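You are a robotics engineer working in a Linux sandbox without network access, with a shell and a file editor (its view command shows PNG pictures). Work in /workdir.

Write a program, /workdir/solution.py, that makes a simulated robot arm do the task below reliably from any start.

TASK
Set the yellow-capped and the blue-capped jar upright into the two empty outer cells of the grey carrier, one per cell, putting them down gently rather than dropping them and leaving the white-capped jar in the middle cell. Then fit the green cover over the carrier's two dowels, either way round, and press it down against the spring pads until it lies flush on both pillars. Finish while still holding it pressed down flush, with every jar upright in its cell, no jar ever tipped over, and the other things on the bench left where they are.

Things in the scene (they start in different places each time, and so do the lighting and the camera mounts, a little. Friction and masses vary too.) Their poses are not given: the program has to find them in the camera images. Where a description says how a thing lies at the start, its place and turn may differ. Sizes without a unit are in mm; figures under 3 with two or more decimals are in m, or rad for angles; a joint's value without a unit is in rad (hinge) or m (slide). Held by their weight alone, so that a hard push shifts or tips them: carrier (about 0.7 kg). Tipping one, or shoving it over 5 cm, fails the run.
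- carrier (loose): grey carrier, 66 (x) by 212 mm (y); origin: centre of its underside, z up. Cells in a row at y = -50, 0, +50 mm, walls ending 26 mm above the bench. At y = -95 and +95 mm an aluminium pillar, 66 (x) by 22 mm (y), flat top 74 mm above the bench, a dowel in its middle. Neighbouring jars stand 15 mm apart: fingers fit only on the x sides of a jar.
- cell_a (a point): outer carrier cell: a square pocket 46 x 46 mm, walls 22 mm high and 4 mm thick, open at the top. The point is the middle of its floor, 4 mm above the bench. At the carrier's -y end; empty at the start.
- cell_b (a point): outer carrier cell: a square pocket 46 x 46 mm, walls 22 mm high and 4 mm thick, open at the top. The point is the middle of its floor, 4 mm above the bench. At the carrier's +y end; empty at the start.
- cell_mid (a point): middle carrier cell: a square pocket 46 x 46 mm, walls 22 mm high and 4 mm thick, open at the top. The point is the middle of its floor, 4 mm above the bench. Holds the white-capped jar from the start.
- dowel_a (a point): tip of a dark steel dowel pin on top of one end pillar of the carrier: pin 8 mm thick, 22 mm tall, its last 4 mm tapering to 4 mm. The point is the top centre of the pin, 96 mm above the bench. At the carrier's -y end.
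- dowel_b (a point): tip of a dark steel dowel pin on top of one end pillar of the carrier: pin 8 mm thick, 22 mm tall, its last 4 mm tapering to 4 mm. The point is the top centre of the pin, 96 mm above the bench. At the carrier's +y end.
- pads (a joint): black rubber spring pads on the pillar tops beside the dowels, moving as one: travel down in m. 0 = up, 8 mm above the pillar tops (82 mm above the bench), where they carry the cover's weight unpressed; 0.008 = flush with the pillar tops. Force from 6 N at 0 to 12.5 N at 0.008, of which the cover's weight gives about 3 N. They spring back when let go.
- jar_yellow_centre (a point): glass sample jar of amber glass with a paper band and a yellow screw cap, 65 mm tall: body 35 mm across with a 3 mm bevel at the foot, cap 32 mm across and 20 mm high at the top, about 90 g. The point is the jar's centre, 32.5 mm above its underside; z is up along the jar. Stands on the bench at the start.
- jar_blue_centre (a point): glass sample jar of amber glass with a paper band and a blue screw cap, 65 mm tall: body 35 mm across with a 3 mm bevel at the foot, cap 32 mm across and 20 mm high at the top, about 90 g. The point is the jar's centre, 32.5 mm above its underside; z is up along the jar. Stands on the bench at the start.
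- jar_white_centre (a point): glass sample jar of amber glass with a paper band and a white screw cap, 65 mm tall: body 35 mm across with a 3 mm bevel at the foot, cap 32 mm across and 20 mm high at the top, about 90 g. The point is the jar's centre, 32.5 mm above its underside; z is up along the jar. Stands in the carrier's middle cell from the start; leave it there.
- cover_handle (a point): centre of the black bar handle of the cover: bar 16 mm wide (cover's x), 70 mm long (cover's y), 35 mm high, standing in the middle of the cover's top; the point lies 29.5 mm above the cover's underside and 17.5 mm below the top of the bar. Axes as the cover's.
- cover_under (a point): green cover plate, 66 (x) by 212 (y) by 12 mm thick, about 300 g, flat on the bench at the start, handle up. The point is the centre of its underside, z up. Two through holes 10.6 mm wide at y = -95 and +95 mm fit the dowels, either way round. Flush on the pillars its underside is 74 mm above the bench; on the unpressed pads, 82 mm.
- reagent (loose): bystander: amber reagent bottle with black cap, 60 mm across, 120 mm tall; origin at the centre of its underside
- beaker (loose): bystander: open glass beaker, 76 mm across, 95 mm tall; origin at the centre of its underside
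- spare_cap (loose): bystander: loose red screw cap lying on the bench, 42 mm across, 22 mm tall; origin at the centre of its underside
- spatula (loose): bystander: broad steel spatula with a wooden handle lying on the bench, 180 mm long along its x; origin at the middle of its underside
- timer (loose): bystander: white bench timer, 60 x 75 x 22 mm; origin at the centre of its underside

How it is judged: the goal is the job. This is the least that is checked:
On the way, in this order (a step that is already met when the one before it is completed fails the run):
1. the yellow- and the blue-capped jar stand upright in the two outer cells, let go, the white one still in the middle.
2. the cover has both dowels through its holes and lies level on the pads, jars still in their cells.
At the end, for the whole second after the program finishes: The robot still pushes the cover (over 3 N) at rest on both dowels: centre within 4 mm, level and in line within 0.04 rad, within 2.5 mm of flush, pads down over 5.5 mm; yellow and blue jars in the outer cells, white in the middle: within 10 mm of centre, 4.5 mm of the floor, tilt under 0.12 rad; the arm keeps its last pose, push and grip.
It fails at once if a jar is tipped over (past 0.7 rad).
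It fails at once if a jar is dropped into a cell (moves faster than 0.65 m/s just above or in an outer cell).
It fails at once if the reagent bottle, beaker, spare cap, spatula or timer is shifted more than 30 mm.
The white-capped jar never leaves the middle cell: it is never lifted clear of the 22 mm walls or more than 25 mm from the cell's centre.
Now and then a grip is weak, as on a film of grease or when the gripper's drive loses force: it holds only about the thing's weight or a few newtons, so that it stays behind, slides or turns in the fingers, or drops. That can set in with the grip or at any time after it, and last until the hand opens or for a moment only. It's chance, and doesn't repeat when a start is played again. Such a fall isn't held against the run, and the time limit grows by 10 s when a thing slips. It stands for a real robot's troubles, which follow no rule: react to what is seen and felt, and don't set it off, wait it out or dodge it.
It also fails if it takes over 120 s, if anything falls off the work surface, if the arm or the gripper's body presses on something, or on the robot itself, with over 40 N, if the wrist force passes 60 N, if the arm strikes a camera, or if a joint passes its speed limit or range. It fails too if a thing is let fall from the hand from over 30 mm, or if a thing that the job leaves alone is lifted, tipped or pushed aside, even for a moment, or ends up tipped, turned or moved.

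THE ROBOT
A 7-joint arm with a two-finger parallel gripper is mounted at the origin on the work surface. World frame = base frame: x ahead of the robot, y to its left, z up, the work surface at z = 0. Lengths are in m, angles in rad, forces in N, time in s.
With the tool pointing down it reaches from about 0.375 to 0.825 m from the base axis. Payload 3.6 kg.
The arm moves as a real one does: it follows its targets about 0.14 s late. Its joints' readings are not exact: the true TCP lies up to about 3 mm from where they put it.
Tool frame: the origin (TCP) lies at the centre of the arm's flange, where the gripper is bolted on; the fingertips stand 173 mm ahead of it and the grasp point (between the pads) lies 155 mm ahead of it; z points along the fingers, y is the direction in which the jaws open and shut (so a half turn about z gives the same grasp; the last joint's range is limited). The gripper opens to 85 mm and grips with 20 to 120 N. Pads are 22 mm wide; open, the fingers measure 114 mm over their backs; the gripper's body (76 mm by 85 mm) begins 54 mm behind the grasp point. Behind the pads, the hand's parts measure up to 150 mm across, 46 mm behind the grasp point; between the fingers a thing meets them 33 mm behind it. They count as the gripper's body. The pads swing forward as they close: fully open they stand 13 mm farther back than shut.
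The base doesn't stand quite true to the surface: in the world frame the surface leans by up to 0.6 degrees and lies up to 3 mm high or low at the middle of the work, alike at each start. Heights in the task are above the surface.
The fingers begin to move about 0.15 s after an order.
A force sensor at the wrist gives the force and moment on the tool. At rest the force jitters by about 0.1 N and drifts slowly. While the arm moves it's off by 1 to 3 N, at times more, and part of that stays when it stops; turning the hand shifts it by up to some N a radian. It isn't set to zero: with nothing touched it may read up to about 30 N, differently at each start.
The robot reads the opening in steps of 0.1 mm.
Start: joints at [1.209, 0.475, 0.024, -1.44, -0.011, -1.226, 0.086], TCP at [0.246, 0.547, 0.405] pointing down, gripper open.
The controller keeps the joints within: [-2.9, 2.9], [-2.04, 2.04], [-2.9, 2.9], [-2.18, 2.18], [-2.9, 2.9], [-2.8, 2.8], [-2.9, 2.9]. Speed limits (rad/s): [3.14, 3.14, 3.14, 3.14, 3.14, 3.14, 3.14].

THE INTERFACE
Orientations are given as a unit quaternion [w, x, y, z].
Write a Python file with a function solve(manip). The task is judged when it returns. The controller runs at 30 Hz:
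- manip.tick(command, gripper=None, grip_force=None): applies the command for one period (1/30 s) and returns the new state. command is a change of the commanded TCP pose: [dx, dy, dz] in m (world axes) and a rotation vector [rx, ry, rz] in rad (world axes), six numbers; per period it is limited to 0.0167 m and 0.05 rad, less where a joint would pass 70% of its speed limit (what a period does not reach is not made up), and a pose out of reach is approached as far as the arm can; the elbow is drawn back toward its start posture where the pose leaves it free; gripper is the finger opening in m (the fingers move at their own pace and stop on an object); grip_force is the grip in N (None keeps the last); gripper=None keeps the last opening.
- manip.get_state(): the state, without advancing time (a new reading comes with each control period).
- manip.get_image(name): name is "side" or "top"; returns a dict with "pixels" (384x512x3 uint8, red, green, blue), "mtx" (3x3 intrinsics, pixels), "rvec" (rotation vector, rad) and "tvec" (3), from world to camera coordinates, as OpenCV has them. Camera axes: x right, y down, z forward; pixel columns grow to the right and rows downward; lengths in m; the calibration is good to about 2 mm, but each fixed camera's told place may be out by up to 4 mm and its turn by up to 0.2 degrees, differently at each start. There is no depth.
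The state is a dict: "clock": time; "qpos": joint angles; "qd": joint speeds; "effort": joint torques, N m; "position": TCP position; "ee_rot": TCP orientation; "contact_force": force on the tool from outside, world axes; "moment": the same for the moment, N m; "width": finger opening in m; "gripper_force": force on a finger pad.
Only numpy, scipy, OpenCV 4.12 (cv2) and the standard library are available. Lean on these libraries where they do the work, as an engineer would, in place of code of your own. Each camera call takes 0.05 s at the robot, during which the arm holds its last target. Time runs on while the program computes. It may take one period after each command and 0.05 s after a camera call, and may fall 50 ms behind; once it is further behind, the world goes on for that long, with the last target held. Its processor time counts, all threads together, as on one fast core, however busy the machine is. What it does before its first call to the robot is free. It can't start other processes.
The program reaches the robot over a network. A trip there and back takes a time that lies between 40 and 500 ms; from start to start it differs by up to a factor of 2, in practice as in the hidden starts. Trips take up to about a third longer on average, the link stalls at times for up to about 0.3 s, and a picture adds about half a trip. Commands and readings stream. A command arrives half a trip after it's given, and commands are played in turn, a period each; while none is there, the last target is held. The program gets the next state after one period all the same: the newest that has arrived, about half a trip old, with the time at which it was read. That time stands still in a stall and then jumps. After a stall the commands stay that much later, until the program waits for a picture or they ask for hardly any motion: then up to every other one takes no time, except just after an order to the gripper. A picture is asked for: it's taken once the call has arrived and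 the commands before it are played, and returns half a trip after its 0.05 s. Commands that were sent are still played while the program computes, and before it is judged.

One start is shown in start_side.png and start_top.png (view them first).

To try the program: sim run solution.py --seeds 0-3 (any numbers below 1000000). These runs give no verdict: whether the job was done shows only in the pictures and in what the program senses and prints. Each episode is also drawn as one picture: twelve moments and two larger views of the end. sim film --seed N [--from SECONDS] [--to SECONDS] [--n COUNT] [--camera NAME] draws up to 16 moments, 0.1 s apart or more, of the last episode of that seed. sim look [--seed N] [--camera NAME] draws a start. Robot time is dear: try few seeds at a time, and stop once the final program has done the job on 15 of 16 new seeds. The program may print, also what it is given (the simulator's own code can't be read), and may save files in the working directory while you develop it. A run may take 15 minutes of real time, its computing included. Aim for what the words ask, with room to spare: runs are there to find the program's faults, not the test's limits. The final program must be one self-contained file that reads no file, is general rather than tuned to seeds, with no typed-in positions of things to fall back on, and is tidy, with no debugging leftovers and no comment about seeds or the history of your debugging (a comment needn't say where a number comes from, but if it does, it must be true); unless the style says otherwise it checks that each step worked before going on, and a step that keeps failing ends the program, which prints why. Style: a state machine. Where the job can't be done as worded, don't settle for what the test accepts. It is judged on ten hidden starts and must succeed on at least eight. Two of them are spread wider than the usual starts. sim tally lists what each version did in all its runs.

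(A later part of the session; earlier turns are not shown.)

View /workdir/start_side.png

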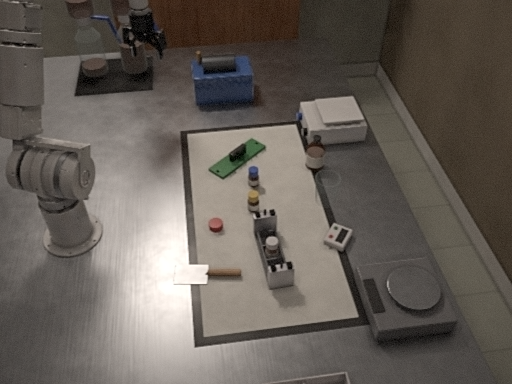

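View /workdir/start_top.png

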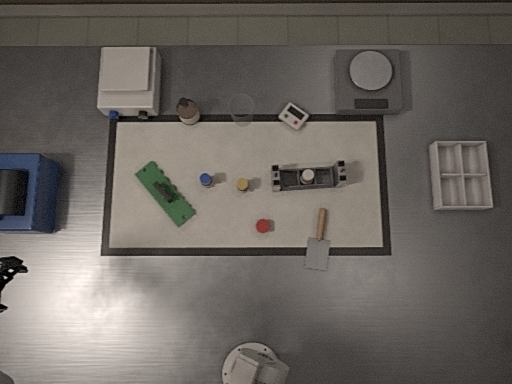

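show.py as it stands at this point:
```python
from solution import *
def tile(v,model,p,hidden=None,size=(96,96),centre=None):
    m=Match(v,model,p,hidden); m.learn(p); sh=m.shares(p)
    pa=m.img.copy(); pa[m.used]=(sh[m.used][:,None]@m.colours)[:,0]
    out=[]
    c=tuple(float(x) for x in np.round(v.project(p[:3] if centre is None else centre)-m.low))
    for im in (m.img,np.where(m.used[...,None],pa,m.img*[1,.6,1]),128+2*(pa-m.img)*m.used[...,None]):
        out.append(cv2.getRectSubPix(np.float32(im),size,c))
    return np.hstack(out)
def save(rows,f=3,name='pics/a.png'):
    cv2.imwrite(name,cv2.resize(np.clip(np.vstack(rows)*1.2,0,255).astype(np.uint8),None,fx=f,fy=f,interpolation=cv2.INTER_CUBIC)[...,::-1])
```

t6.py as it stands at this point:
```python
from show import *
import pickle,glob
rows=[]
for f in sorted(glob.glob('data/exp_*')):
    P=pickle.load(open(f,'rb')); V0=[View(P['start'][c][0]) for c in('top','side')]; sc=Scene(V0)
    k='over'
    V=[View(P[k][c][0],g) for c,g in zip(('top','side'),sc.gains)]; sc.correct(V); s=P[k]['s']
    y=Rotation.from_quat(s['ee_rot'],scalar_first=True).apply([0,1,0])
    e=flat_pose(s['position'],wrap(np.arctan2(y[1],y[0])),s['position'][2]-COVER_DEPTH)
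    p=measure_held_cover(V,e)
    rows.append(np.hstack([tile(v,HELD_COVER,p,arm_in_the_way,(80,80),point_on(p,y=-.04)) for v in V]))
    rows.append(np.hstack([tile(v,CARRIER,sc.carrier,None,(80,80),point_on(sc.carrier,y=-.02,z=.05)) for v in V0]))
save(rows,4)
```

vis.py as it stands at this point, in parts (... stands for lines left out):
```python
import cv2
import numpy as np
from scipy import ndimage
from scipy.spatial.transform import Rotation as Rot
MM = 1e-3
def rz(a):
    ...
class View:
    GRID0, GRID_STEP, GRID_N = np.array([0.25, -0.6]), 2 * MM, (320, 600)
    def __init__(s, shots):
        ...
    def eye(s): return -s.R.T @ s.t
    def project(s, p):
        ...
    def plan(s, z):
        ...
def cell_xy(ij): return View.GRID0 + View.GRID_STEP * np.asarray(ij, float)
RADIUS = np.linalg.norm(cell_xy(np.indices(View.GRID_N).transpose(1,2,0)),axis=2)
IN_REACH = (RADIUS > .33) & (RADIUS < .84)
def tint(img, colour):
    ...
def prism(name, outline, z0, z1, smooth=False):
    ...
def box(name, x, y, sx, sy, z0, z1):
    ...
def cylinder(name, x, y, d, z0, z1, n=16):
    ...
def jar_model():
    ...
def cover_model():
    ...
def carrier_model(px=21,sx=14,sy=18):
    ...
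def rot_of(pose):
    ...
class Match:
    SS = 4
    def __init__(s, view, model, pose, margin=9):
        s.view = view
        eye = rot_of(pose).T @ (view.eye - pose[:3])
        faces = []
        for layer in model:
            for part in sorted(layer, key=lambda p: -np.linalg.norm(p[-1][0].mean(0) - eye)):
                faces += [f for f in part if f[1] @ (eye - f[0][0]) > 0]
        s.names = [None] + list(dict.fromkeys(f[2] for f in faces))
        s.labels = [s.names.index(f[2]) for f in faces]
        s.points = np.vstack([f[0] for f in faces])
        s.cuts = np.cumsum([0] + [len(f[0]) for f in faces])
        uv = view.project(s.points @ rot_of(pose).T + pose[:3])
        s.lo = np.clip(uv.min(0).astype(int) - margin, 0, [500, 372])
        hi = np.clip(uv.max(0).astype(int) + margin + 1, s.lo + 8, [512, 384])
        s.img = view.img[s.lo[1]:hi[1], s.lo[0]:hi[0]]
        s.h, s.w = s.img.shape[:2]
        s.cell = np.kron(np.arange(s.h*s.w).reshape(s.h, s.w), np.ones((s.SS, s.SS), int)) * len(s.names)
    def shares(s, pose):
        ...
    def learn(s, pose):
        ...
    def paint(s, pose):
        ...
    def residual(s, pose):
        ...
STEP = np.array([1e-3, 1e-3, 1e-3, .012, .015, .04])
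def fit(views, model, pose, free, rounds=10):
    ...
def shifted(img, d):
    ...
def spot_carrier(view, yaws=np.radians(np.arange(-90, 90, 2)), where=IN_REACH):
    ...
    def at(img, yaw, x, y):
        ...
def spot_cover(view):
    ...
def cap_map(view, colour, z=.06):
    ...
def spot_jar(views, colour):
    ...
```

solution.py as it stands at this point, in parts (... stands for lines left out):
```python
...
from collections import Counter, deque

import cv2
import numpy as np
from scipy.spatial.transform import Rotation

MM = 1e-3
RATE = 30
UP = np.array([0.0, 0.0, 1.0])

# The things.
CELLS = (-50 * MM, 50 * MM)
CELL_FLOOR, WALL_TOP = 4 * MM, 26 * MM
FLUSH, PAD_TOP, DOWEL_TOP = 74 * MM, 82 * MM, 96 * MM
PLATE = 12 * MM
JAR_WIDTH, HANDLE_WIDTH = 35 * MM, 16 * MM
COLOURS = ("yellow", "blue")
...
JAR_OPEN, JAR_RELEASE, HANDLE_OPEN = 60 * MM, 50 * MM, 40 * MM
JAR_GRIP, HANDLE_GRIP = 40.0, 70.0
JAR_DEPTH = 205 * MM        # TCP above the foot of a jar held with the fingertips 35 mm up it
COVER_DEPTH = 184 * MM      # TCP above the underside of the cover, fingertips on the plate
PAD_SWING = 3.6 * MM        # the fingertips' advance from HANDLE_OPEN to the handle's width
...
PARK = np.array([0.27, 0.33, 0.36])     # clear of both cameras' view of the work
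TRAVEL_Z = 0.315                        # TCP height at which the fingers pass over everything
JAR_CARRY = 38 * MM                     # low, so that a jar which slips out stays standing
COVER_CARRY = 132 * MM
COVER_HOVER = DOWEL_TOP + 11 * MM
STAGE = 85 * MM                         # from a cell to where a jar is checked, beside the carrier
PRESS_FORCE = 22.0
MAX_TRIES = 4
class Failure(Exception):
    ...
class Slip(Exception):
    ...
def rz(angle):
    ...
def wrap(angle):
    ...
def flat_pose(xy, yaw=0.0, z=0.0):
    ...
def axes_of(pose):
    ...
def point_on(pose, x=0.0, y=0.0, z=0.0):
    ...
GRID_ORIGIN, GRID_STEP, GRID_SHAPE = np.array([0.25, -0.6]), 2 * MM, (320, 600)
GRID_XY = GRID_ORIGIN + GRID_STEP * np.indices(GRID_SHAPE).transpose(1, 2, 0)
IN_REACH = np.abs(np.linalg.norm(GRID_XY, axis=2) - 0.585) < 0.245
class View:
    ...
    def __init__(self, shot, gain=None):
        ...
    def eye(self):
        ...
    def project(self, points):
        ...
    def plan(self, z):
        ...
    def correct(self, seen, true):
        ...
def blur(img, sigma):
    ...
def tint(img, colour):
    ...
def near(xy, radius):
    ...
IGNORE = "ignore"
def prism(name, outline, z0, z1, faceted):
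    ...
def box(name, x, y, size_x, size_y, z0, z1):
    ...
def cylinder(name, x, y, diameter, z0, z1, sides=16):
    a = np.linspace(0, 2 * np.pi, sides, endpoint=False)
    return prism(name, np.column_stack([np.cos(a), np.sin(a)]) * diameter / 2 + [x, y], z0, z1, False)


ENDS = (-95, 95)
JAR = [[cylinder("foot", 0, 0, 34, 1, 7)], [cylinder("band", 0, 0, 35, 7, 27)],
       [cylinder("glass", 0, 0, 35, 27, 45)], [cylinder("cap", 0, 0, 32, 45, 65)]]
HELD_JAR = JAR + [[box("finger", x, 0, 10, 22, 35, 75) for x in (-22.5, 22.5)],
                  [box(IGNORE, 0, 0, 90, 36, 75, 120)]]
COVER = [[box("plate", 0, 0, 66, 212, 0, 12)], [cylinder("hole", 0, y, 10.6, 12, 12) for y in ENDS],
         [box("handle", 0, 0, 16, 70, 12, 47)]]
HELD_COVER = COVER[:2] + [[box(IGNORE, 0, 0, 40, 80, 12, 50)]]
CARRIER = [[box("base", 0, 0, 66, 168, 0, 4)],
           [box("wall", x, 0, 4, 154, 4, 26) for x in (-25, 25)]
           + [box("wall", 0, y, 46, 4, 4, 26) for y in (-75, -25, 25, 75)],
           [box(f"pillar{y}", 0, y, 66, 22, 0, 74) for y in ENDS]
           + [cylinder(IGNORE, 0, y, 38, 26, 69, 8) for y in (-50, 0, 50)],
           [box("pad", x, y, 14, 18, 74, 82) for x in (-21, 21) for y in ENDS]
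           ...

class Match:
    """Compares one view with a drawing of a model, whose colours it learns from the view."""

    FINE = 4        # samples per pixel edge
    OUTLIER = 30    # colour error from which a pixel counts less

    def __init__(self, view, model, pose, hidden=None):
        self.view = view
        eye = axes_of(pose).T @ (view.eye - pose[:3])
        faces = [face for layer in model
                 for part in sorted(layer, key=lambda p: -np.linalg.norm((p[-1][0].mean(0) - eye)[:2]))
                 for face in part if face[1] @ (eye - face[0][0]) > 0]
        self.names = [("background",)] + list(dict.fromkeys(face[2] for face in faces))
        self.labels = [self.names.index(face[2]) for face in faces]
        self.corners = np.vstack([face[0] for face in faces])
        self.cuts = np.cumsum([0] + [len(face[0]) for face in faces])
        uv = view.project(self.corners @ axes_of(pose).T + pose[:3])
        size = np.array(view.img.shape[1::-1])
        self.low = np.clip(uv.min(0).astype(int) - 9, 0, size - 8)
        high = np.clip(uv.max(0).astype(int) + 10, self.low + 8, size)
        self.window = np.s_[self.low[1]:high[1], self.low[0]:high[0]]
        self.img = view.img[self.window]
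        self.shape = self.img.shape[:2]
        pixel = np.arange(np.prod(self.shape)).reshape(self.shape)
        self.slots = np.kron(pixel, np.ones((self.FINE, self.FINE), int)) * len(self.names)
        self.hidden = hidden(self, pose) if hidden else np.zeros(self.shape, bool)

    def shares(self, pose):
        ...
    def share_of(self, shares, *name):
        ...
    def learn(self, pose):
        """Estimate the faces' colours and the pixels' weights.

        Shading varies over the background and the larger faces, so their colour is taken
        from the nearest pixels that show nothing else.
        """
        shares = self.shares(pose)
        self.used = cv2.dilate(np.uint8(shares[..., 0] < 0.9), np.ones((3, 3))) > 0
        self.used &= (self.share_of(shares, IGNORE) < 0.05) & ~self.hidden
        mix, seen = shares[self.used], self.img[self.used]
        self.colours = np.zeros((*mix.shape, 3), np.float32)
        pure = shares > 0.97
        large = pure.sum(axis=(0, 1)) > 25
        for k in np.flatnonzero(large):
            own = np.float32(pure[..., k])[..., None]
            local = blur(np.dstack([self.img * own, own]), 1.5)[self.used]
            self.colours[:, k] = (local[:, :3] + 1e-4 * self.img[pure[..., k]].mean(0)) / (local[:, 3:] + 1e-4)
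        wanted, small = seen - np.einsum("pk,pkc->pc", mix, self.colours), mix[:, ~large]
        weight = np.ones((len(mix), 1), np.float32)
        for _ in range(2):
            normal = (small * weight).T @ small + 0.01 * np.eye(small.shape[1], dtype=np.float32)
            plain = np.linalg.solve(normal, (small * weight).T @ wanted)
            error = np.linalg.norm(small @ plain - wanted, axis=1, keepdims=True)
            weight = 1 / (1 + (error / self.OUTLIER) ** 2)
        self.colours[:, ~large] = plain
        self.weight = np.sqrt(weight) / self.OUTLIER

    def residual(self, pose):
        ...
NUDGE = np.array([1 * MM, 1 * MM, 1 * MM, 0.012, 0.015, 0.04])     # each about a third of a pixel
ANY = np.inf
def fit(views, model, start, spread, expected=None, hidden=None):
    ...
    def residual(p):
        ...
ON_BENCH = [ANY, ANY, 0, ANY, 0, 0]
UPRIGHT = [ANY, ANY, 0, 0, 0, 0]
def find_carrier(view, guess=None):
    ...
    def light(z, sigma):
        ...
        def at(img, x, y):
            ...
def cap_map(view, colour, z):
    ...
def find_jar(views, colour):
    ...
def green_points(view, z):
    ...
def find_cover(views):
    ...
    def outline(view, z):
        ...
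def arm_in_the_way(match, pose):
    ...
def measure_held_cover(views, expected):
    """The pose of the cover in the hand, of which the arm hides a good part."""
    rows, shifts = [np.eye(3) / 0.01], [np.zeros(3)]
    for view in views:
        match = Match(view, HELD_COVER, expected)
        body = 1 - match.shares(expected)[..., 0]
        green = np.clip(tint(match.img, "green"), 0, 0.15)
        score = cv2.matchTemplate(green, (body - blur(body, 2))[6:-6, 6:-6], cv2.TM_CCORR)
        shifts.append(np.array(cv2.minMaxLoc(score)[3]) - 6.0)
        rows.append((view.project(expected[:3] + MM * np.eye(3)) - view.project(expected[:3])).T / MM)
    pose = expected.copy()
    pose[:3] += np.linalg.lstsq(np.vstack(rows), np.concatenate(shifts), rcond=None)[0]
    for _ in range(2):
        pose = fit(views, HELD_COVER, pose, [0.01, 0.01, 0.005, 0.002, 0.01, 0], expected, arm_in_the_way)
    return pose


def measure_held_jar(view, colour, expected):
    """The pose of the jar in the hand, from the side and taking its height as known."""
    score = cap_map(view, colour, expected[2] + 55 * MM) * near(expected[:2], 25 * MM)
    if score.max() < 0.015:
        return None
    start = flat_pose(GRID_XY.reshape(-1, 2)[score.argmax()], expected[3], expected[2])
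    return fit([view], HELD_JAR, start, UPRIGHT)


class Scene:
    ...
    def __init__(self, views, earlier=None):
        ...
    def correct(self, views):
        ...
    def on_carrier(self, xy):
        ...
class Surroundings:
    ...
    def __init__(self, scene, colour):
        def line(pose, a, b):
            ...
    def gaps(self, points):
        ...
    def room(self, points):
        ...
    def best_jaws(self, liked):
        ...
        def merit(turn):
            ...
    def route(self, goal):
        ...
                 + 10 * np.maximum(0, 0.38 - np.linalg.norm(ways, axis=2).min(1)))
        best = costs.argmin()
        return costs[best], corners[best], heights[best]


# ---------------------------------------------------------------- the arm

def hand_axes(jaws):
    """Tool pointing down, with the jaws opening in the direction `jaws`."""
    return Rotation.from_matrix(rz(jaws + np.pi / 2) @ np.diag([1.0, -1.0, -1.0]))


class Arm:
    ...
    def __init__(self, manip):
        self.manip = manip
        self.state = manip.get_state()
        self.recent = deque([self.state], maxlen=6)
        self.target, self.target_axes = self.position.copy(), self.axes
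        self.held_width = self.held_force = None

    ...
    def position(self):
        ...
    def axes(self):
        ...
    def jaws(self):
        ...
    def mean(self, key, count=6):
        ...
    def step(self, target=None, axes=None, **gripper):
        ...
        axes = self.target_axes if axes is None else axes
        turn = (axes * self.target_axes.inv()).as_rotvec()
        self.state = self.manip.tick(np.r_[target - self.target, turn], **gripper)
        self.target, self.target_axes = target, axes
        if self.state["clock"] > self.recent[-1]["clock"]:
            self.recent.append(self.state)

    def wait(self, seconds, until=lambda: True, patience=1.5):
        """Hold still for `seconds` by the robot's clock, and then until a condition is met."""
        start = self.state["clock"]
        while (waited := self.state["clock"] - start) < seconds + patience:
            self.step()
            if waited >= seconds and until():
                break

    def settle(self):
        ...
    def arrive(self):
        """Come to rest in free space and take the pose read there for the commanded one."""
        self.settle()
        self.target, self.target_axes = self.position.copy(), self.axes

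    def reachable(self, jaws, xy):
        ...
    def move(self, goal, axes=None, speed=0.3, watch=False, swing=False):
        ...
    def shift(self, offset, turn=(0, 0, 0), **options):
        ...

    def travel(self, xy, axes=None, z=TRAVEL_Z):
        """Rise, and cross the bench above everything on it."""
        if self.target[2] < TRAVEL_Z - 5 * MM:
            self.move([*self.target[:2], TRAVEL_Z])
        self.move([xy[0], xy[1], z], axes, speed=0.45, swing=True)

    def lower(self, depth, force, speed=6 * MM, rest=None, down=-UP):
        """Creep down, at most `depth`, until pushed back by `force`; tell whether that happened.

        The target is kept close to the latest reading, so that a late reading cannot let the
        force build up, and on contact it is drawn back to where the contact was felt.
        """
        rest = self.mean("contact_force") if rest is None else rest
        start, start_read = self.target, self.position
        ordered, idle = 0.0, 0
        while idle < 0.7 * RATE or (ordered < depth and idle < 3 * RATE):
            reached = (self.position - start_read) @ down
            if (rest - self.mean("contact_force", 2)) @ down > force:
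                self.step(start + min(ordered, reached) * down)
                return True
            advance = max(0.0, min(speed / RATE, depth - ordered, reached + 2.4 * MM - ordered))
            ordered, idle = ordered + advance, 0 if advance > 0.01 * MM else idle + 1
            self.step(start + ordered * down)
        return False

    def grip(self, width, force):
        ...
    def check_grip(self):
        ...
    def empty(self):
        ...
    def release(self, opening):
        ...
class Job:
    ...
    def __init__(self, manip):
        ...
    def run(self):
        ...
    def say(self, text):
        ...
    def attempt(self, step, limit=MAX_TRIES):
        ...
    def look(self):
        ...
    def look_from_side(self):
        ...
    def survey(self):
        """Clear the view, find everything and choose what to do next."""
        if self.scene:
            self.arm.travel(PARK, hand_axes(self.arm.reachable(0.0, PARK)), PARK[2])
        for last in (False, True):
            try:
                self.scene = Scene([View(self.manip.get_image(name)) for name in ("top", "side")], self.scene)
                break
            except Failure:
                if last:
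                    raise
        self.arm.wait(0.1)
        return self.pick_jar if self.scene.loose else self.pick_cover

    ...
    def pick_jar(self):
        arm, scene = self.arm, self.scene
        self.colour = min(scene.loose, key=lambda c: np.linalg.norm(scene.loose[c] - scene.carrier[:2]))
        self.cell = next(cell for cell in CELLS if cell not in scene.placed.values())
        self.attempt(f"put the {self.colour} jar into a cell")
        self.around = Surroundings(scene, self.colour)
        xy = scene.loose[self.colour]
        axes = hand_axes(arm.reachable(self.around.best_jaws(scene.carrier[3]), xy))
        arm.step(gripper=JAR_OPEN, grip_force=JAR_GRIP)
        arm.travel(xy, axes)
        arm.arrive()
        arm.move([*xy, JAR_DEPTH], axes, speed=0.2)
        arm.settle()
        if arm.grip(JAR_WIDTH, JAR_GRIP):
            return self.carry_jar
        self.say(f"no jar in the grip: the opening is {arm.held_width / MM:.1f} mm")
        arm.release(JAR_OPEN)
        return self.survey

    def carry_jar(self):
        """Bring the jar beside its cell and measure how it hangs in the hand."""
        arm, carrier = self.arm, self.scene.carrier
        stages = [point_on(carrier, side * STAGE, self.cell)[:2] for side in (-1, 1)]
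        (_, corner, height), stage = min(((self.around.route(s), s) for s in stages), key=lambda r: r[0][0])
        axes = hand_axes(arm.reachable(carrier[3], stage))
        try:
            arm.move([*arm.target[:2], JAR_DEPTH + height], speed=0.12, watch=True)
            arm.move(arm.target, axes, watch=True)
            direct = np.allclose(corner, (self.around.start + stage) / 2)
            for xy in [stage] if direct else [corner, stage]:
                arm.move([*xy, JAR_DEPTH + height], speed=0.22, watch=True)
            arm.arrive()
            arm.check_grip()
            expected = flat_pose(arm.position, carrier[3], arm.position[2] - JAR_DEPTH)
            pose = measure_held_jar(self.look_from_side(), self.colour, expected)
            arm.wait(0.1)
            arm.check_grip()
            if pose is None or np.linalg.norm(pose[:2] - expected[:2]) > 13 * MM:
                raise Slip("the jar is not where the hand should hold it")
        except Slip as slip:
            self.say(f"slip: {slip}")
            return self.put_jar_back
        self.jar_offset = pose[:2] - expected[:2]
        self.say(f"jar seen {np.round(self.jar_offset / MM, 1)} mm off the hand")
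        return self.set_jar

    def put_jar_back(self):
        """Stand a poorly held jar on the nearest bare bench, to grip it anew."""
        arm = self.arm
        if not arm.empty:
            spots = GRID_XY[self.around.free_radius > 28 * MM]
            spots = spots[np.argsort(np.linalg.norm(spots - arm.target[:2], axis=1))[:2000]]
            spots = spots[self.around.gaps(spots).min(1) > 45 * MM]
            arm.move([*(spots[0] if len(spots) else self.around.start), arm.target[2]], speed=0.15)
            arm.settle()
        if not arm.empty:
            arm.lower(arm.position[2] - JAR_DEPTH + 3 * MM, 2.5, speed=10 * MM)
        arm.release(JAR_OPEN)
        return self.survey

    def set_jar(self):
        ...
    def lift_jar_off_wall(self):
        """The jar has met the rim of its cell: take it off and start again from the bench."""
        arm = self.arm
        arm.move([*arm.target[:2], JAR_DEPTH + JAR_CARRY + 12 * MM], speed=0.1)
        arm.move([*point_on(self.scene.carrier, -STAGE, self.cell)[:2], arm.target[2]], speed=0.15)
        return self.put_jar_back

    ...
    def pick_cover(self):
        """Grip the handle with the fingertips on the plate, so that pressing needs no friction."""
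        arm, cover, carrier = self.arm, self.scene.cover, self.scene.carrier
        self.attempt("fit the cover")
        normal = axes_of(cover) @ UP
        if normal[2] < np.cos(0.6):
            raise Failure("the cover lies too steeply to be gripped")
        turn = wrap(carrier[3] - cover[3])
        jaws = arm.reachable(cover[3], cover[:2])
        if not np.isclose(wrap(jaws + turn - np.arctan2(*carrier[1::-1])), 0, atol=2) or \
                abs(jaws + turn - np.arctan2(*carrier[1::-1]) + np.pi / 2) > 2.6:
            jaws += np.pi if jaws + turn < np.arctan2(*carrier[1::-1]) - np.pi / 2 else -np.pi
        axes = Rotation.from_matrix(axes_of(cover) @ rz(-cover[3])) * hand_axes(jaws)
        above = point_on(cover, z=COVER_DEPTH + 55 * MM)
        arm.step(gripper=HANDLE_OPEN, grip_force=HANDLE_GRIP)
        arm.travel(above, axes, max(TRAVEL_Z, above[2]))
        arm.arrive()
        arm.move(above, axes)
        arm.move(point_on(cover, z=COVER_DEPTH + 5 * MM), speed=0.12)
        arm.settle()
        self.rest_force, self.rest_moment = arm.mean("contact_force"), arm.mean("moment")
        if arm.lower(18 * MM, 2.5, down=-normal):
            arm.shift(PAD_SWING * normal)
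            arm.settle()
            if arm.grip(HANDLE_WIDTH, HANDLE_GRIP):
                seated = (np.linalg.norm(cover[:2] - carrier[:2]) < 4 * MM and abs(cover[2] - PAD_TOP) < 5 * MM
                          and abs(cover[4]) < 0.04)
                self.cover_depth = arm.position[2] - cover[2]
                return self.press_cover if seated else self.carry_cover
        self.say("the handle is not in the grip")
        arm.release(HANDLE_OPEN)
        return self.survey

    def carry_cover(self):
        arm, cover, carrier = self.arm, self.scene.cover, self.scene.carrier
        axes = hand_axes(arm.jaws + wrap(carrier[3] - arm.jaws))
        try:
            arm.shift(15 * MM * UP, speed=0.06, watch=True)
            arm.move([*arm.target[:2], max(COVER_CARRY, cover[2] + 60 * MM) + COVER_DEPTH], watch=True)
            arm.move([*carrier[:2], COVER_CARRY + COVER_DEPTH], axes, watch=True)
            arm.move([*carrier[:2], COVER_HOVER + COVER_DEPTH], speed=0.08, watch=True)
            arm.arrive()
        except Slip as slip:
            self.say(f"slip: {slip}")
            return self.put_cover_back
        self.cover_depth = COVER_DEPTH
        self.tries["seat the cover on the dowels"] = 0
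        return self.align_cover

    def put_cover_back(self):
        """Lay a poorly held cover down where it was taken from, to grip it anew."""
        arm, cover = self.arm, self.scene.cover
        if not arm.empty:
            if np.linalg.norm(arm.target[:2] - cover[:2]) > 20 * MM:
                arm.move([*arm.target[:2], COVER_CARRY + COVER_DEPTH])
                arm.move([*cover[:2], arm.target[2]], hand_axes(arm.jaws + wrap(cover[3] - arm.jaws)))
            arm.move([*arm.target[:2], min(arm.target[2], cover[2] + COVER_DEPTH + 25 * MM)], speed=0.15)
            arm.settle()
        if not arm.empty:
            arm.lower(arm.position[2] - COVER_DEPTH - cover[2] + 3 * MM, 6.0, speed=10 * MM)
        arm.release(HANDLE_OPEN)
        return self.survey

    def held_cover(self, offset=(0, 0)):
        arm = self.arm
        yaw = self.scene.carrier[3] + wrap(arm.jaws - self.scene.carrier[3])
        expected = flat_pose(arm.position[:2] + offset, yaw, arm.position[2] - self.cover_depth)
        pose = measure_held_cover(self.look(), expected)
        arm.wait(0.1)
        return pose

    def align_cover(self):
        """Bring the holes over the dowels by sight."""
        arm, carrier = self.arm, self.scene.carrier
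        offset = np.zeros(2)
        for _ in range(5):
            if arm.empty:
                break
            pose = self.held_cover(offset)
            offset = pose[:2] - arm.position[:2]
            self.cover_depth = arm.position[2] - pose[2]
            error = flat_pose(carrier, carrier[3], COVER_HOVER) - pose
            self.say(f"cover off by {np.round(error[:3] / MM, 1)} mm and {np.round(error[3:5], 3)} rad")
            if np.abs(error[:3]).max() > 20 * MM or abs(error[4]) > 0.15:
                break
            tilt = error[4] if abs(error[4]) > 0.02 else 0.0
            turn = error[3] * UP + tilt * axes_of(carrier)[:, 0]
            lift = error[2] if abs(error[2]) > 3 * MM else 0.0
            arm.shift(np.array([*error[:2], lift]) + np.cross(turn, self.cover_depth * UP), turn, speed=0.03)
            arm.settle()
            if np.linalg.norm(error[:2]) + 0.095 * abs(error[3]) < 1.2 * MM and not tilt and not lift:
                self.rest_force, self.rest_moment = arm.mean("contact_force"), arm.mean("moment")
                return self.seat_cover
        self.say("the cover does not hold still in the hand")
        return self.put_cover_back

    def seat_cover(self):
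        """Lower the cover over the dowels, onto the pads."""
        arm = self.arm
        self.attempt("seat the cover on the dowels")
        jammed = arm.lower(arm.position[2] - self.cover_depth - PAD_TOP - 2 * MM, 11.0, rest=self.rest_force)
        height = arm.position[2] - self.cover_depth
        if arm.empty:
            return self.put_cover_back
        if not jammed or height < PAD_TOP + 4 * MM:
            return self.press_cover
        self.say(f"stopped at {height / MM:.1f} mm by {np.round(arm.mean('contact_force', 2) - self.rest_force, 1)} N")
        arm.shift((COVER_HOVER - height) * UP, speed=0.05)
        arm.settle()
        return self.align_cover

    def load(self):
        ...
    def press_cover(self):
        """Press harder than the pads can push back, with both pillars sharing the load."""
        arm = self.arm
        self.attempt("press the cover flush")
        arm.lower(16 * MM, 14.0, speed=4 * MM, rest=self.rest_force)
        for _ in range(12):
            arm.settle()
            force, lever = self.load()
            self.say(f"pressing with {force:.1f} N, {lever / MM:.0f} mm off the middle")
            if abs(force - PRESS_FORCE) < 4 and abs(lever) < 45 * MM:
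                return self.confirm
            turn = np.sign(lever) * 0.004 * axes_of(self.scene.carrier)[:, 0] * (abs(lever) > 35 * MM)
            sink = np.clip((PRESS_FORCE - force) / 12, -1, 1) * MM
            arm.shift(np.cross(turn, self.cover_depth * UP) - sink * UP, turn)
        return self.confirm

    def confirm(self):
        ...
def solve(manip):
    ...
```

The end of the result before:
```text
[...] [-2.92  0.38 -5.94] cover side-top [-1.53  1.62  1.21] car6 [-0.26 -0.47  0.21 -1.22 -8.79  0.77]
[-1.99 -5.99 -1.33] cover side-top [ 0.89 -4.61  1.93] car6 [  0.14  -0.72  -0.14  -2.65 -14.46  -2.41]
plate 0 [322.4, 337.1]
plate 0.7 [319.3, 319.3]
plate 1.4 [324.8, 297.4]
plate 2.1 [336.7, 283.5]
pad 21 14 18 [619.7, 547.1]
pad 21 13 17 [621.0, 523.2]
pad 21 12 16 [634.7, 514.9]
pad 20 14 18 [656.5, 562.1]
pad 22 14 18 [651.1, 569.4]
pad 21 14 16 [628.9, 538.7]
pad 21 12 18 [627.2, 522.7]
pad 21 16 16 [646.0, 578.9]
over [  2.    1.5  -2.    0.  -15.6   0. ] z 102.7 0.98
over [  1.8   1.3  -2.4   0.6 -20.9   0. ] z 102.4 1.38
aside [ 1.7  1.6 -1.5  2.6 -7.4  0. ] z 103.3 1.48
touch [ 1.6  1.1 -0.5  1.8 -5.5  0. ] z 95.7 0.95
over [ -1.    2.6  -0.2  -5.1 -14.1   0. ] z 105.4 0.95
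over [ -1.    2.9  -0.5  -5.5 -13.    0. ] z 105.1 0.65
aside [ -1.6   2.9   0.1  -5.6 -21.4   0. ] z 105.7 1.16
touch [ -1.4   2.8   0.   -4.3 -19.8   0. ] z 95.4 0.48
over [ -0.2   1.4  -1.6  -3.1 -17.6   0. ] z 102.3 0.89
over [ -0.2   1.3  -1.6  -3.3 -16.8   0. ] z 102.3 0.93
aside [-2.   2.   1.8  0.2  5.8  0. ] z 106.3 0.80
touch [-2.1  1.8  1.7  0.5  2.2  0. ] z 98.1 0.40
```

```bash
cd /workdir; sed -i 's/COVER = \[\[box("plate", 0, 0, 66, 212, 0, 12)\]/COVER = [[box("plate", 0, 0, 65, 211, 0, 12)]/; s/box("pad", x, y, 14, 18, 74, 82)/box("pad", x, y, 13, 17, 74, 82)/' solution.py
cat > t6.py <<'E'
from show import *
import pickle,glob
np.set_printoptions(precision=2,suppress=True,linewidth=170)
rows=[]
def hole(v,p):
    c=point_on(p,y=-.095,z=.012)
    for _ in range(4):
        a,b=np.meshgrid(*[np.arange(-8,8.1,.5)*1e-3]*2); P=c+np.stack([a,b,0*a],-1); uv=v.project(P).astype(np.float32)
        g=cv2.remap(v.img[...,1],uv[...,0],uv[...,1],cv2.INTER_CUBIC); w=np.maximum(np.percentile(g,75)*.85-g,0)*(np.hypot(a,b)<.008); c=(P*w[...,None]).sum((0,1))/w.sum()
    return (c-point_on(p,y=-.095,z=.012))[:2]*1e3
for n,f in enumerate(sorted(glob.glob('data/exp_*'))):
  P=pickle.load(open(f,'rb')); V0=[View(P['start'][c][0]) for c in('top','side')]; sc=Scene(V0)
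  for k in('over','aside','touch'):
    V=[View(P[k][c][0],g) for c,g in zip(('top','side'),sc.gains)]; sc.correct(V); s=P[k]['s']
    y=Rotation.from_quat(s['ee_rot'],scalar_first=True).apply([0,1,0])
    e=flat_pose(s['position'],wrap(np.arctan2(y[1],y[0])),s['position'][2]-COVER_DEPTH)
    p=measure_held_cover(V,e); print(k,(p-e)*1e3,'hole-fit',[hole(v,p) for v in V],'hole-exp',[hole(v,e) for v in V])
    if k!='touch': rows.append(np.hstack([tile(v,HELD_COVER,p,arm_in_the_way,(64,64),point_on(p,y=-.05)) for v in V]))
save(rows,5)
E
python3 t6.py
```

View /workdir/pics/a.png

```text
over [  1.79   1.34  -1.72  -0.17 -10.55   0.  ] hole-fit [array([-0.39,  0.18]), array([-0.34,  0.46])] hole-exp [array([1.31, 1.77]), array([1.45, 1.31])]
aside [ 1.54  1.34 -1.43  2.35 -4.09  0.  ] hole-fit [array([-0.62,  0.39]), array([-0.19,  0.64])] hole-exp [array([0.97, 1.89]), array([1.52, 1.06])]
touch [ 1.35  0.88 -0.75  1.7  -7.46  0.  ] hole-fit [array([-0.45,  0.43]), array([-0.28,  0.14])] hole-exp [array([1.07, 1.34]), array([1.25, 1.01])]
over [ -1.15   2.51  -0.25  -3.21 -11.01   0.  ] hole-fit [array([-0.  , -0.04]), array([0.26, 1.44])] hole-exp [array([-1.21,  2.39]), array([-1.03,  4.67])]
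aside [ -1.45   2.52  -0.06  -4.54 -17.48   0.  ] hole-fit [array([-1.06,  0.31]), array([0.04, 0.6 ])] hole-exp [array([-2.42,  2.7 ]), array([-1.48,  4.6 ])]
touch [ -1.35   2.6   -0.26  -3.95 -16.8    0.  ] hole-fit [array([-0.17, -0.85]), array([0.39, 0.64])] hole-exp [array([-1.47,  1.65]), array([-1.05,  4.47])]
over [ -0.39   1.    -2.22  -3.6  -18.63   0.  ] hole-fit [array([-1.13, -0.27]), array([0.44, 1.1 ])] hole-exp [array([-1.91,  1.13]), array([-0.29,  2.04])]
aside [-1.65  1.47  0.6   0.27 -1.36  0.  ] hole-fit [array([-0.67, -0.29]), array([ 1.45, -0.01])] hole-exp [array([-2.1 ,  1.04]), array([-0.07,  2.06])]
touch [-1.72  1.42  0.72  0.11 -1.6   0.  ] hole-fit [array([-0.69, -0.29]), array([1.75, 0.06])] hole-exp [array([-2.17,  0.96]), array([0.17, 2.19])]
```

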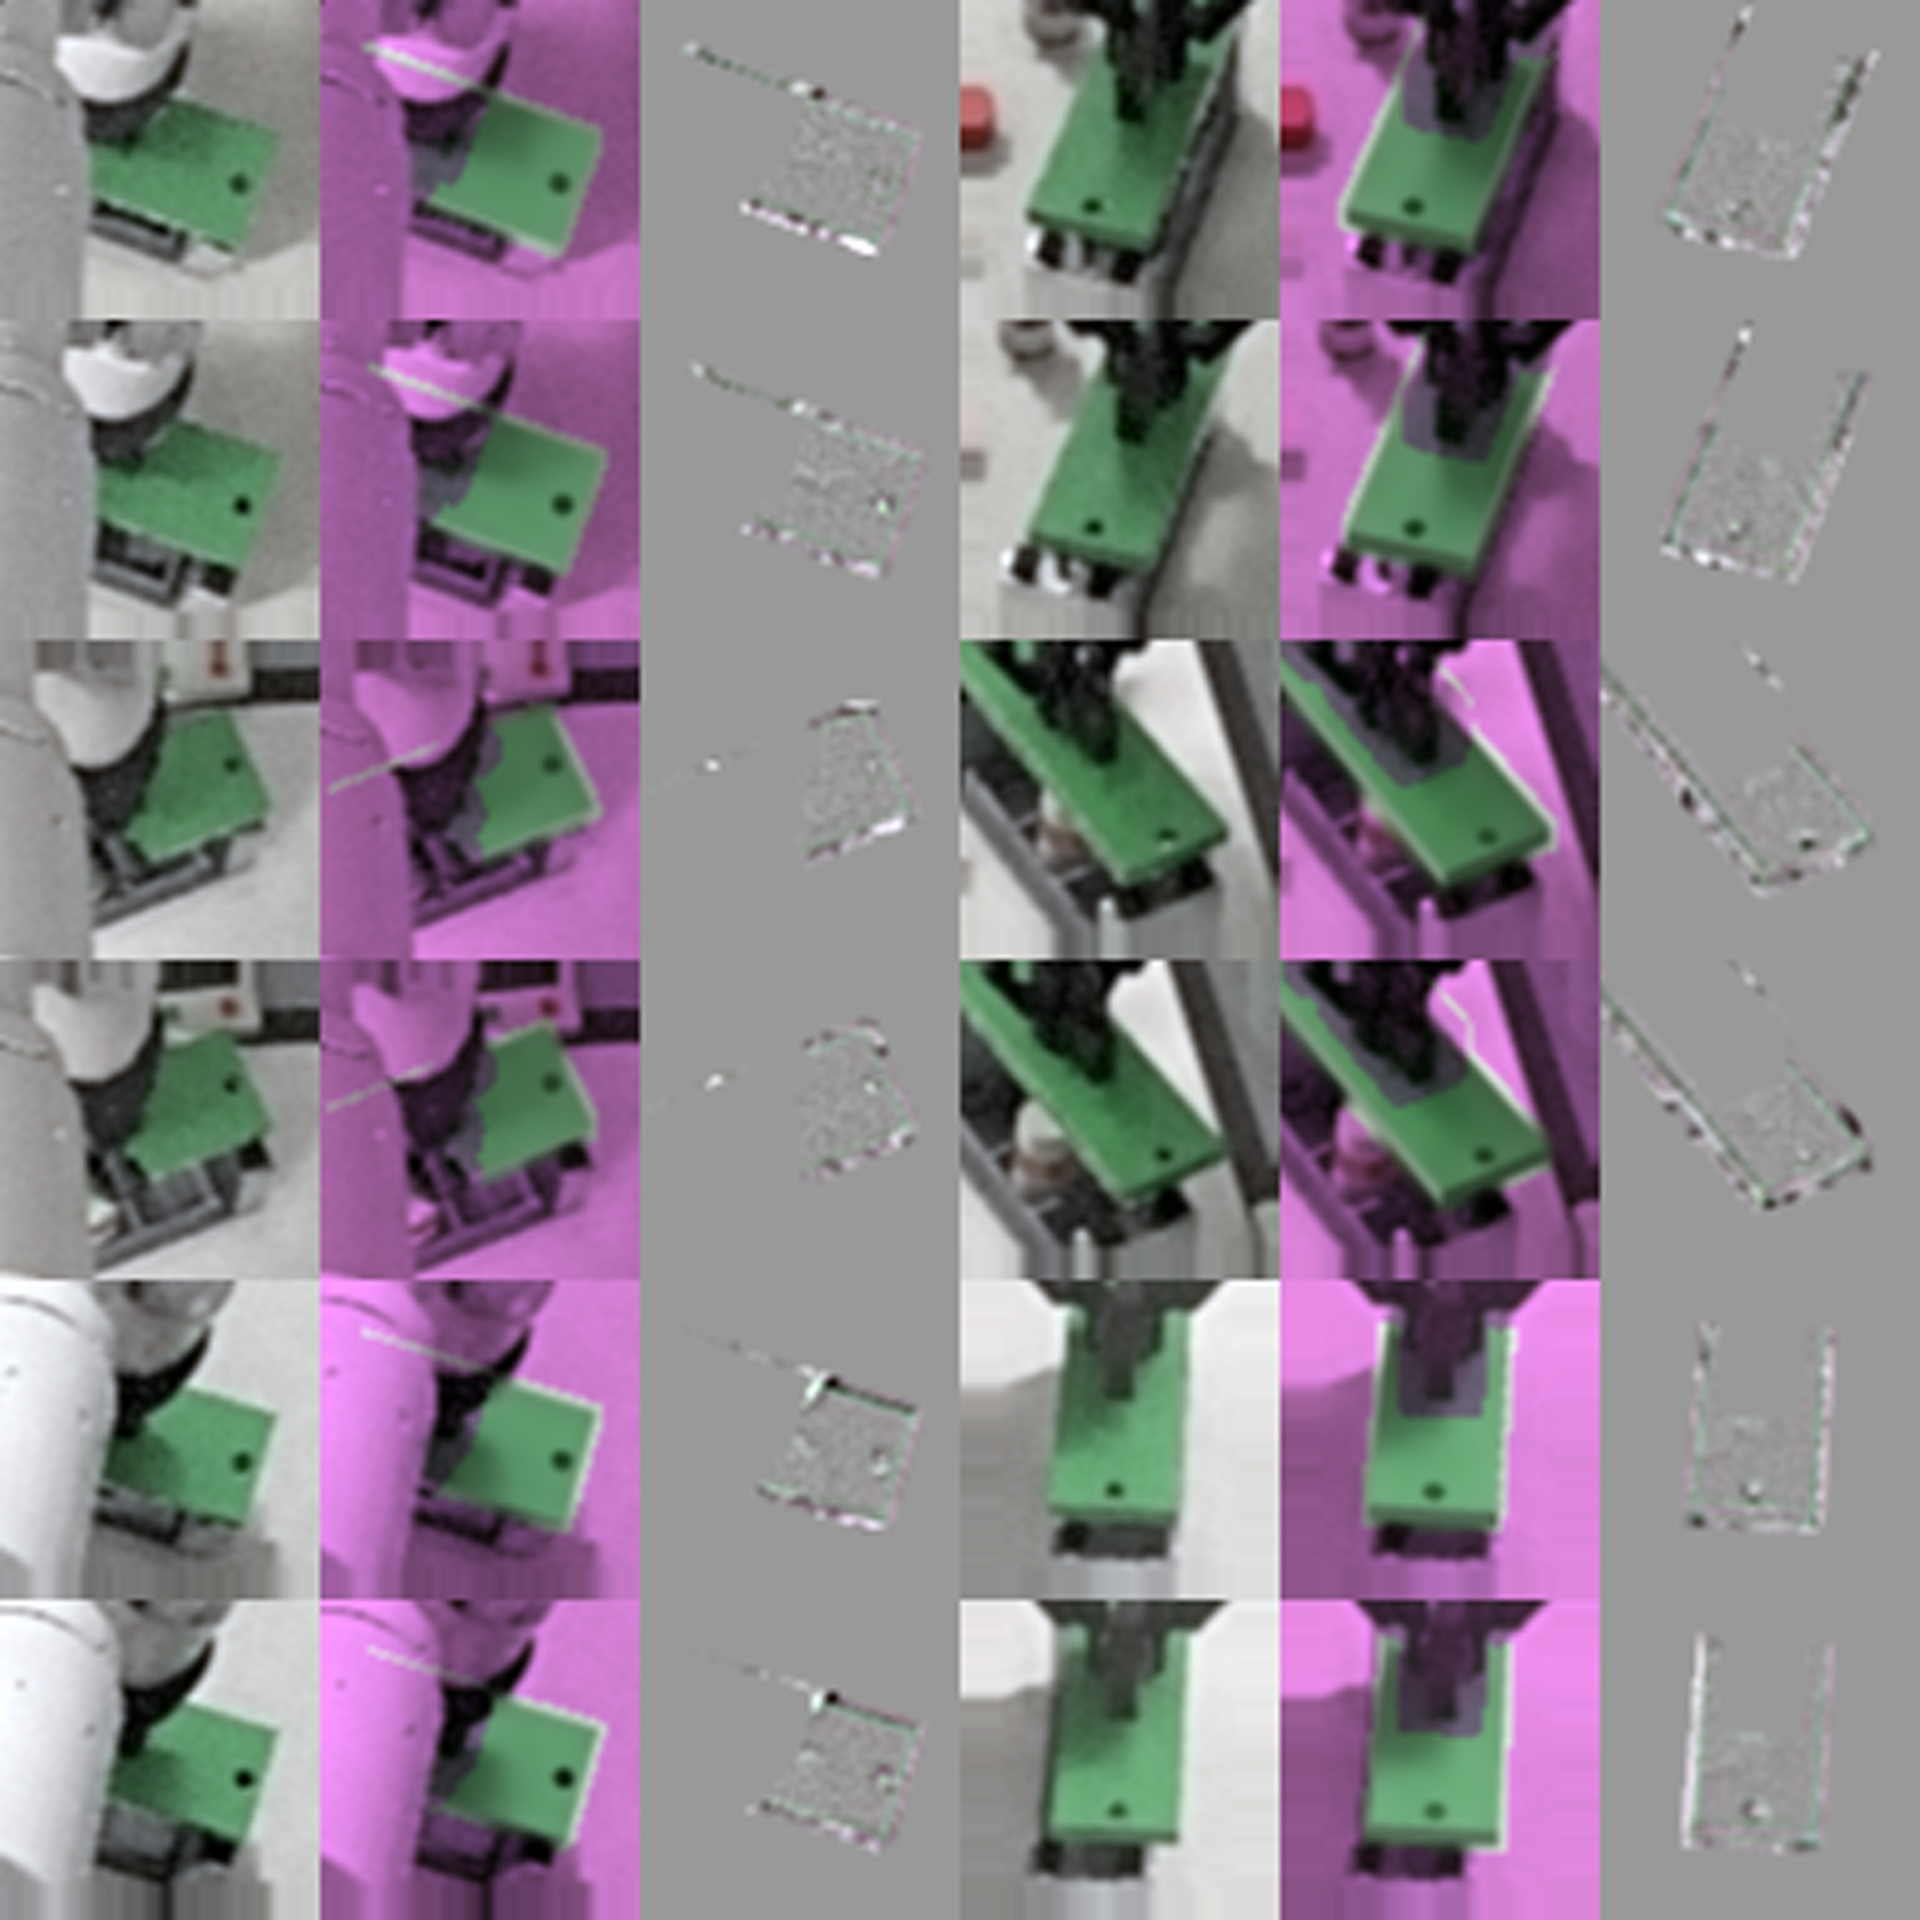

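```bash
cd /workdir; python3 - <<'E'
s=open('solution.py').read()
def rep(a,b,n=1):
    global s
    assert s.count(a)>=1,a
    s=s.replace(a,b)
def between(a,b,new):
    global s
    i=s.index(a); j=s.index(b,i); s=s[:i]+new+s[j:]
rep("def __init__(self, view, model, pose, hidden=None):","def __init__(self, view, model, pose, hidden=None, margin=7):")
rep("astype(int) - 9, 0","astype(int) - margin, 0"); rep("astype(int) + 10, self.low","astype(int) + margin + 1, self.low")
rep("match = Match(view, HELD_COVER, expected)\n","match = Match(view, HELD_COVER, expected, margin=16)\n")
rep("[6:-6, 6:-6]","[12:-12, 12:-12]"); rep("[3]) - 6.0)","[3]) - 12.0)")
between("    for _ in range(2):\n        pose = fit(views, HELD_COVER","def measure_held_jar",
"    return fit(views, HELD_COVER, pose, [0.01, 0.01, 0.005, 0.001, 0.004, 0], expected, arm_in_the_way)\n\n\n")
between("def hand_axes","    def wait(self",'''def hand_axes(jaws, tilt=(0, 0, 0)):
    """Tool pointing down with the jaws opening in the direction `jaws`, then tilted."""
    return Rotation.from_rotvec(tilt) * Rotation.from_matrix(rz(jaws + np.pi / 2) @ np.diag([1.0, -1.0, -1.0]))


def easy_jaws(xy):
    """The jaws' direction at which the last joint is in the middle of its range."""
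    return np.arctan2(xy[1], xy[0]) - np.pi / 2


class Arm:
    """Streams motions to the robot and keeps its latest readings."""

    def __init__(self, manip):
        self.manip = manip
        self.state = manip.get_state()
        self.recent = deque([self.state], maxlen=6)
        self.target, self.jaws, self.tilt = self.position, easy_jaws(self.position), np.zeros(3)
        self.adopt_reading()
        self.held_width = self.held_force = None

    @property
    def position(self):
        return np.array(self.state["position"])

    @property
    def axes(self):
        return Rotation.from_quat(self.state["ee_rot"], scalar_first=True)

    @property
    def jaws_read(self):
        x, y, _ = self.axes.apply([0, 1, 0])
        return self.jaws + (np.arctan2(y, x) - self.jaws + np.pi) % (2 * np.pi) - np.pi

    def adopt_reading(self):
        self.target, self.jaws = self.position, self.jaws_read
        self.tilt = (self.axes * hand_axes(self.jaws).inv()).as_rotvec()

    def mean(self, key, count=6):
        return np.mean([state[key] for state in list(self.recent)[-count:]], axis=0)

    def step(self, target=None, jaws=None, tilt=None, **gripper):
        command = np.zeros(6)
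        if target is not None:
            command[:3], self.target = target - self.target, target
        if jaws is not None:
            command[3:] = (hand_axes(jaws, tilt) * hand_axes(self.jaws, self.tilt).inv()).as_rotvec()
            self.jaws, self.tilt = jaws, tilt
        self.state = self.manip.tick(command, **gripper)
        if self.state["clock"] > self.recent[-1]["clock"]:
            self.recent.append(self.state)

''')
between("        self.target, self.target_axes = self.position.copy(), self.axes\n\n    def reachable","    def lower(",'''        self.adopt_reading()

    def reachable(self, jaws, xy, then_turn=0.0, then_xy=None):
        """Of the equal grasps half a turn apart, a near one that keeps the last joint well in range."""
        def cost(option):
            twist = max(abs(option - easy_jaws(xy)),
                        abs(option + then_turn - easy_jaws(xy if then_xy is None else then_xy)))
            return abs(option - self.jaws) + 0.5 * twist + 100 * max(0, twist - 2.4)

        return min((self.jaws + wrap(jaws - self.jaws) + k * np.pi for k in (-1, 0, 1)), key=cost)

    def move(self, goal, jaws=None, tilt=None, speed=0.3, watch=False, swing=False):
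        """Move smoothly along a line or, with `swing`, in an arc about the base."""
        start, start_jaws, start_tilt = self.target, self.jaws, self.tilt
        way = np.array(goal, float) - start
        turn = 0.0 if jaws is None else jaws - start_jaws
        lean = np.zeros(3) if tilt is None else tilt - start_tilt
        length = np.linalg.norm(way)
        seconds = max(1.5 * length / speed, np.sqrt(5 * length), 1.15 * abs(turn) + 2 * np.linalg.norm(lean), 0.1)
        for u in np.linspace(0, 1, int(seconds * RATE) + 2)[1:]:
            u = u * u * (3 - 2 * u)
            point = start + u * way
            if swing:
                point[:2] *= ((1 - u) * np.hypot(*start[:2]) + u * np.hypot(*goal[:2])) / np.hypot(*point[:2])
            self.step(point, start_jaws + u * turn, start_tilt + u * lean)
            if watch:
                self.check_grip()

    def move_to_height(self, z, **options):
        self.move([*self.target[:2], z], **options)

    def shift(self, offset, turn=0.0, lean=(0, 0, 0), **options):
        self.move(self.target + offset, self.jaws + turn, self.tilt + lean, **options)

    def travel(self, goal, jaws, tilt=LEVEL):
        """Rise, and cross the bench above everything on it."""
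        if self.target[2] < TRAVEL_Z - 5 * MM:
            self.move_to_height(TRAVEL_Z)
        self.move(goal, jaws, tilt, speed=0.45, swing=True)

''')
rep("UP = np.array([0.0, 0.0, 1.0])\n","UP = np.array([0.0, 0.0, 1.0])\nLEVEL = np.zeros(3)\n")
rep("reached + 2.4 * MM - ordered","reached + 0.4 * speed - ordered")
rep("speed=10 * MM","speed=8 * MM")
rep("self.arm.travel(PARK, hand_axes(self.arm.reachable(0.0, PARK)), PARK[2])","self.arm.travel(PARK, self.arm.reachable(0.0, PARK))")
rep("axes = hand_axes(arm.reachable(self.around.best_jaws(scene.carrier[3]), xy))","jaws = self.around.best_jaws(scene.carrier[3])\n        jaws = arm.reachable(jaws, xy, scene.carrier[3] - jaws_placeholder, scene.carrier)")
rep("jaws = self.around.best_jaws(scene.carrier[3])\n        jaws = arm.reachable(jaws, xy, scene.carrier[3] - jaws_placeholder, scene.carrier)","jaws = self.around.best_jaws(scene.carrier[3])\n        jaws = arm.reachable(jaws, xy, wrap(scene.carrier[3] - jaws), scene.carrier)")
rep("arm.travel(xy, axes)","arm.travel([*xy, TRAVEL_Z], jaws)")
rep("arm.move([*xy, JAR_DEPTH], axes, speed=0.2)","arm.move([*xy, JAR_DEPTH], jaws, LEVEL, speed=0.2)")
rep("        axes = hand_axes(arm.reachable(carrier[3], stage))\n","")
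rep("arm.move([*arm.target[:2], JAR_DEPTH + height], speed=0.12, watch=True)","arm.move_to_height(JAR_DEPTH + height, speed=0.12, watch=True)")
rep("arm.move(arm.target, axes, watch=True)","arm.move(arm.target, arm.reachable(carrier[3], stage), watch=True)")
rep("arm.move([*arm.target[:2], JAR_DEPTH + JAR_CARRY + 12 * MM], speed=0.1)","arm.move_to_height(JAR_DEPTH + JAR_CARRY + 12 * MM, speed=0.1)")
between("        turn = wrap(carrier[3] - cover[3])","        arm.move(point_on(cover, z=COVER_DEPTH + 5",'''        jaws = arm.reachable(cover[3], cover, wrap(carrier[3] - cover[3]), carrier)
        tilt = rz(cover[3]) @ [cover[4], cover[5], 0]
        above = point_on(cover, z=COVER_DEPTH + 55 * MM)
        arm.step(gripper=HANDLE_OPEN, grip_force=HANDLE_GRIP)
        arm.travel([*above[:2], max(TRAVEL_Z, above[2])], jaws, tilt)
        arm.arrive()
        arm.move(above, jaws, tilt)
''')
between("    def carry_cover","    def seat_cover",'''    def carry_cover(self):
        arm, cover, carrier = self.arm, self.scene.cover, self.scene.carrier
        try:
            arm.shift(15 * MM * UP, speed=0.06, watch=True)
            arm.move_to_height(max(COVER_CARRY, cover[2] + 60 * MM) + COVER_DEPTH, watch=True)
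            arm.move([*carrier[:2], COVER_CARRY + COVER_DEPTH], arm.jaws + wrap(carrier[3] - arm.jaws), LEVEL,
                     watch=True)
        except Slip as slip:
            self.say(f"slip: {slip}")
            return self.put_cover_back
        arm.settle()
        self.cover_depth = COVER_DEPTH
        self.tries["seat the cover on the dowels"] = 0
        return self.align_cover

    def put_cover_back(self):
        """Lay a poorly held cover down where it was taken from, to grip it anew."""
        arm, cover = self.arm, self.scene.cover
        if not arm.empty:
            if np.linalg.norm(arm.target[:2] - cover[:2]) > 20 * MM:
                arm.move_to_height(COVER_CARRY + COVER_DEPTH)
                arm.move([*cover[:2], arm.target[2]], arm.jaws + wrap(cover[3] - arm.jaws))
            arm.move_to_height(min(arm.target[2], cover[2] + COVER_DEPTH + 35 * MM), speed=0.15)
            arm.settle()
        if not arm.empty:
            arm.lower(arm.position[2] - COVER_DEPTH - cover[2] + 3 * MM, 6.0, speed=8 * MM)
        arm.release(HANDLE_OPEN)
        return self.survey

    def align_cover(self):
        """Bring the holes over the dowels by sight."""
        arm, carrier = self.arm, self.scene.carrier
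        offset = -self.cover_depth * UP
        for _ in range(5):
            if arm.empty:
                break
            centre = arm.position + offset
            expected = flat_pose(centre, carrier[3] + wrap(arm.jaws_read - carrier[3]), centre[2])
            pose = measure_held_cover(self.look(), expected)
            arm.wait(0.1)
            offset = pose[:3] - arm.position
            self.cover_depth = -offset[2]
            error = flat_pose(carrier, carrier[3], COVER_HOVER) - pose
            self.say(f"cover off by {np.round(error[:3] / MM, 1)} mm and {np.round(error[3:5], 3)} rad")
            if np.linalg.norm(offset + COVER_DEPTH * UP) > 18 * MM or abs(error[4]) > 0.06:
                break
            lift = error[2] if abs(error[2]) > 3 * MM else 0.0
            arm.shift([*error[:2], lift], error[3], speed=0.05)
            arm.settle()
            if np.linalg.norm(error[:2]) + 0.095 * abs(error[3]) < 1.5 * MM and not lift:
                self.rest_force, self.rest_moment = arm.mean("contact_force"), arm.mean("moment")
                return self.seat_cover
        self.say("the cover does not hold still in the hand")
        return self.put_cover_back

''')
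rep("turn = np.sign(lever)","lean = np.sign(lever)")
rep("arm.shift(np.cross(turn, self.cover_depth * UP) - sink * UP, turn)","arm.shift(np.cross(lean, self.cover_depth * UP) - sink * UP, lean=lean)")
open('solution.py','w').write(s)
E
cat > mkdev.sh <<'E'
(cat solution.py; cat <<'F'

import pickle, time
_solve = solve
class _Tap:
    def __init__(s, m): s.m=m; s.ticks=[]; s.shots=[]; s.say=[]
    def get_state(s): return s.m.get_state()
    def tick(s, c, **k):
        st=s.m.tick(c, **k); s.ticks.append((np.array(c),k,st)); return st
    def get_image(s, n):
        d=s.m.get_image(n); s.shots.append((n,d,s.m.get_state(),s.say[-1][1])); return d
def solve(m):
    t=_Tap(m); old=Job.say
    def say(j,x): t.say.append((j.arm.state['clock'],x)); old(j,x)
    Job.say=say
    try: _solve(t)
    finally:
        name='data/run_%d.pkl'%(int(time.time()*100)%10**7); print(name)
        pickle.dump((t.ticks,t.shots,t.say),open(name,'wb'))
F
) > dev.py
E
sh mkdev.sh; sim run dev.py --seeds 0-1
```

```text
seed 0: ran (40.15 s, 2.39 s of it while the program computed)
  peaks (forces smoothed over 0.04 s; joint_speed as a share of its limit): {'wrist_N': 14.16, 'joint_speed': 0.41}
  printed:
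       0.0 s  survey
       1.4 s  pick_jar
       6.6 s  no jar in the grip: the opening is 31.9 mm
       7.2 s  survey
      10.6 s  pick_jar
      15.3 s  no jar in the grip: the opening is 31.7 mm
      15.9 s  survey
      19.4 s  pick_jar
      24.7 s  no jar in the grip: the opening is 31.6 mm
      25.3 s  survey
      29.0 s  pick_jar
      34.5 s  no jar in the grip: the opening is 31.6 mm
      35.1 s  survey
      38.6 s  pick_jar
      38.6 s  giving up: could not put the blue jar into a cell in 4 tries
    data/run_1880838.pkl
seed 1: ran (41.03 s, 1.74 s of it while the program computed)
  peaks (forces smoothed over 0.04 s; joint_speed as a share of its limit): {'wrist_N': 18.65, 'joint_speed': 0.27}
  printed:
       0.0 s  survey
       1.1 s  pick_jar
       6.7 s  carry_jar
       6.8 s  slip: the grip has fallen to 2 N
       6.8 s  put_jar_back
       9.2 s  survey
      12.4 s  pick_jar
      17.7 s  no jar in the grip: the opening is 32.0 mm
      18.2 s  survey
      21.5 s  pick_jar
      26.8 s  no jar in the grip: the opening is 32.0 mm
      27.3 s  survey
      30.5 s  pick_jar
      35.8 s  no jar in the grip: the opening is 32.0 mm
      36.3 s  survey
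      39.5 s  pick_jar
      39.5 s  giving up: could not put the yellow jar into a cell in 4 tries
    data/run_1882547.pkl
seed 0 drawn, picture: /workdir/pics/film_15_0.png
seed 1 drawn, picture: /workdir/pics/film_15_1.png
2 run
```

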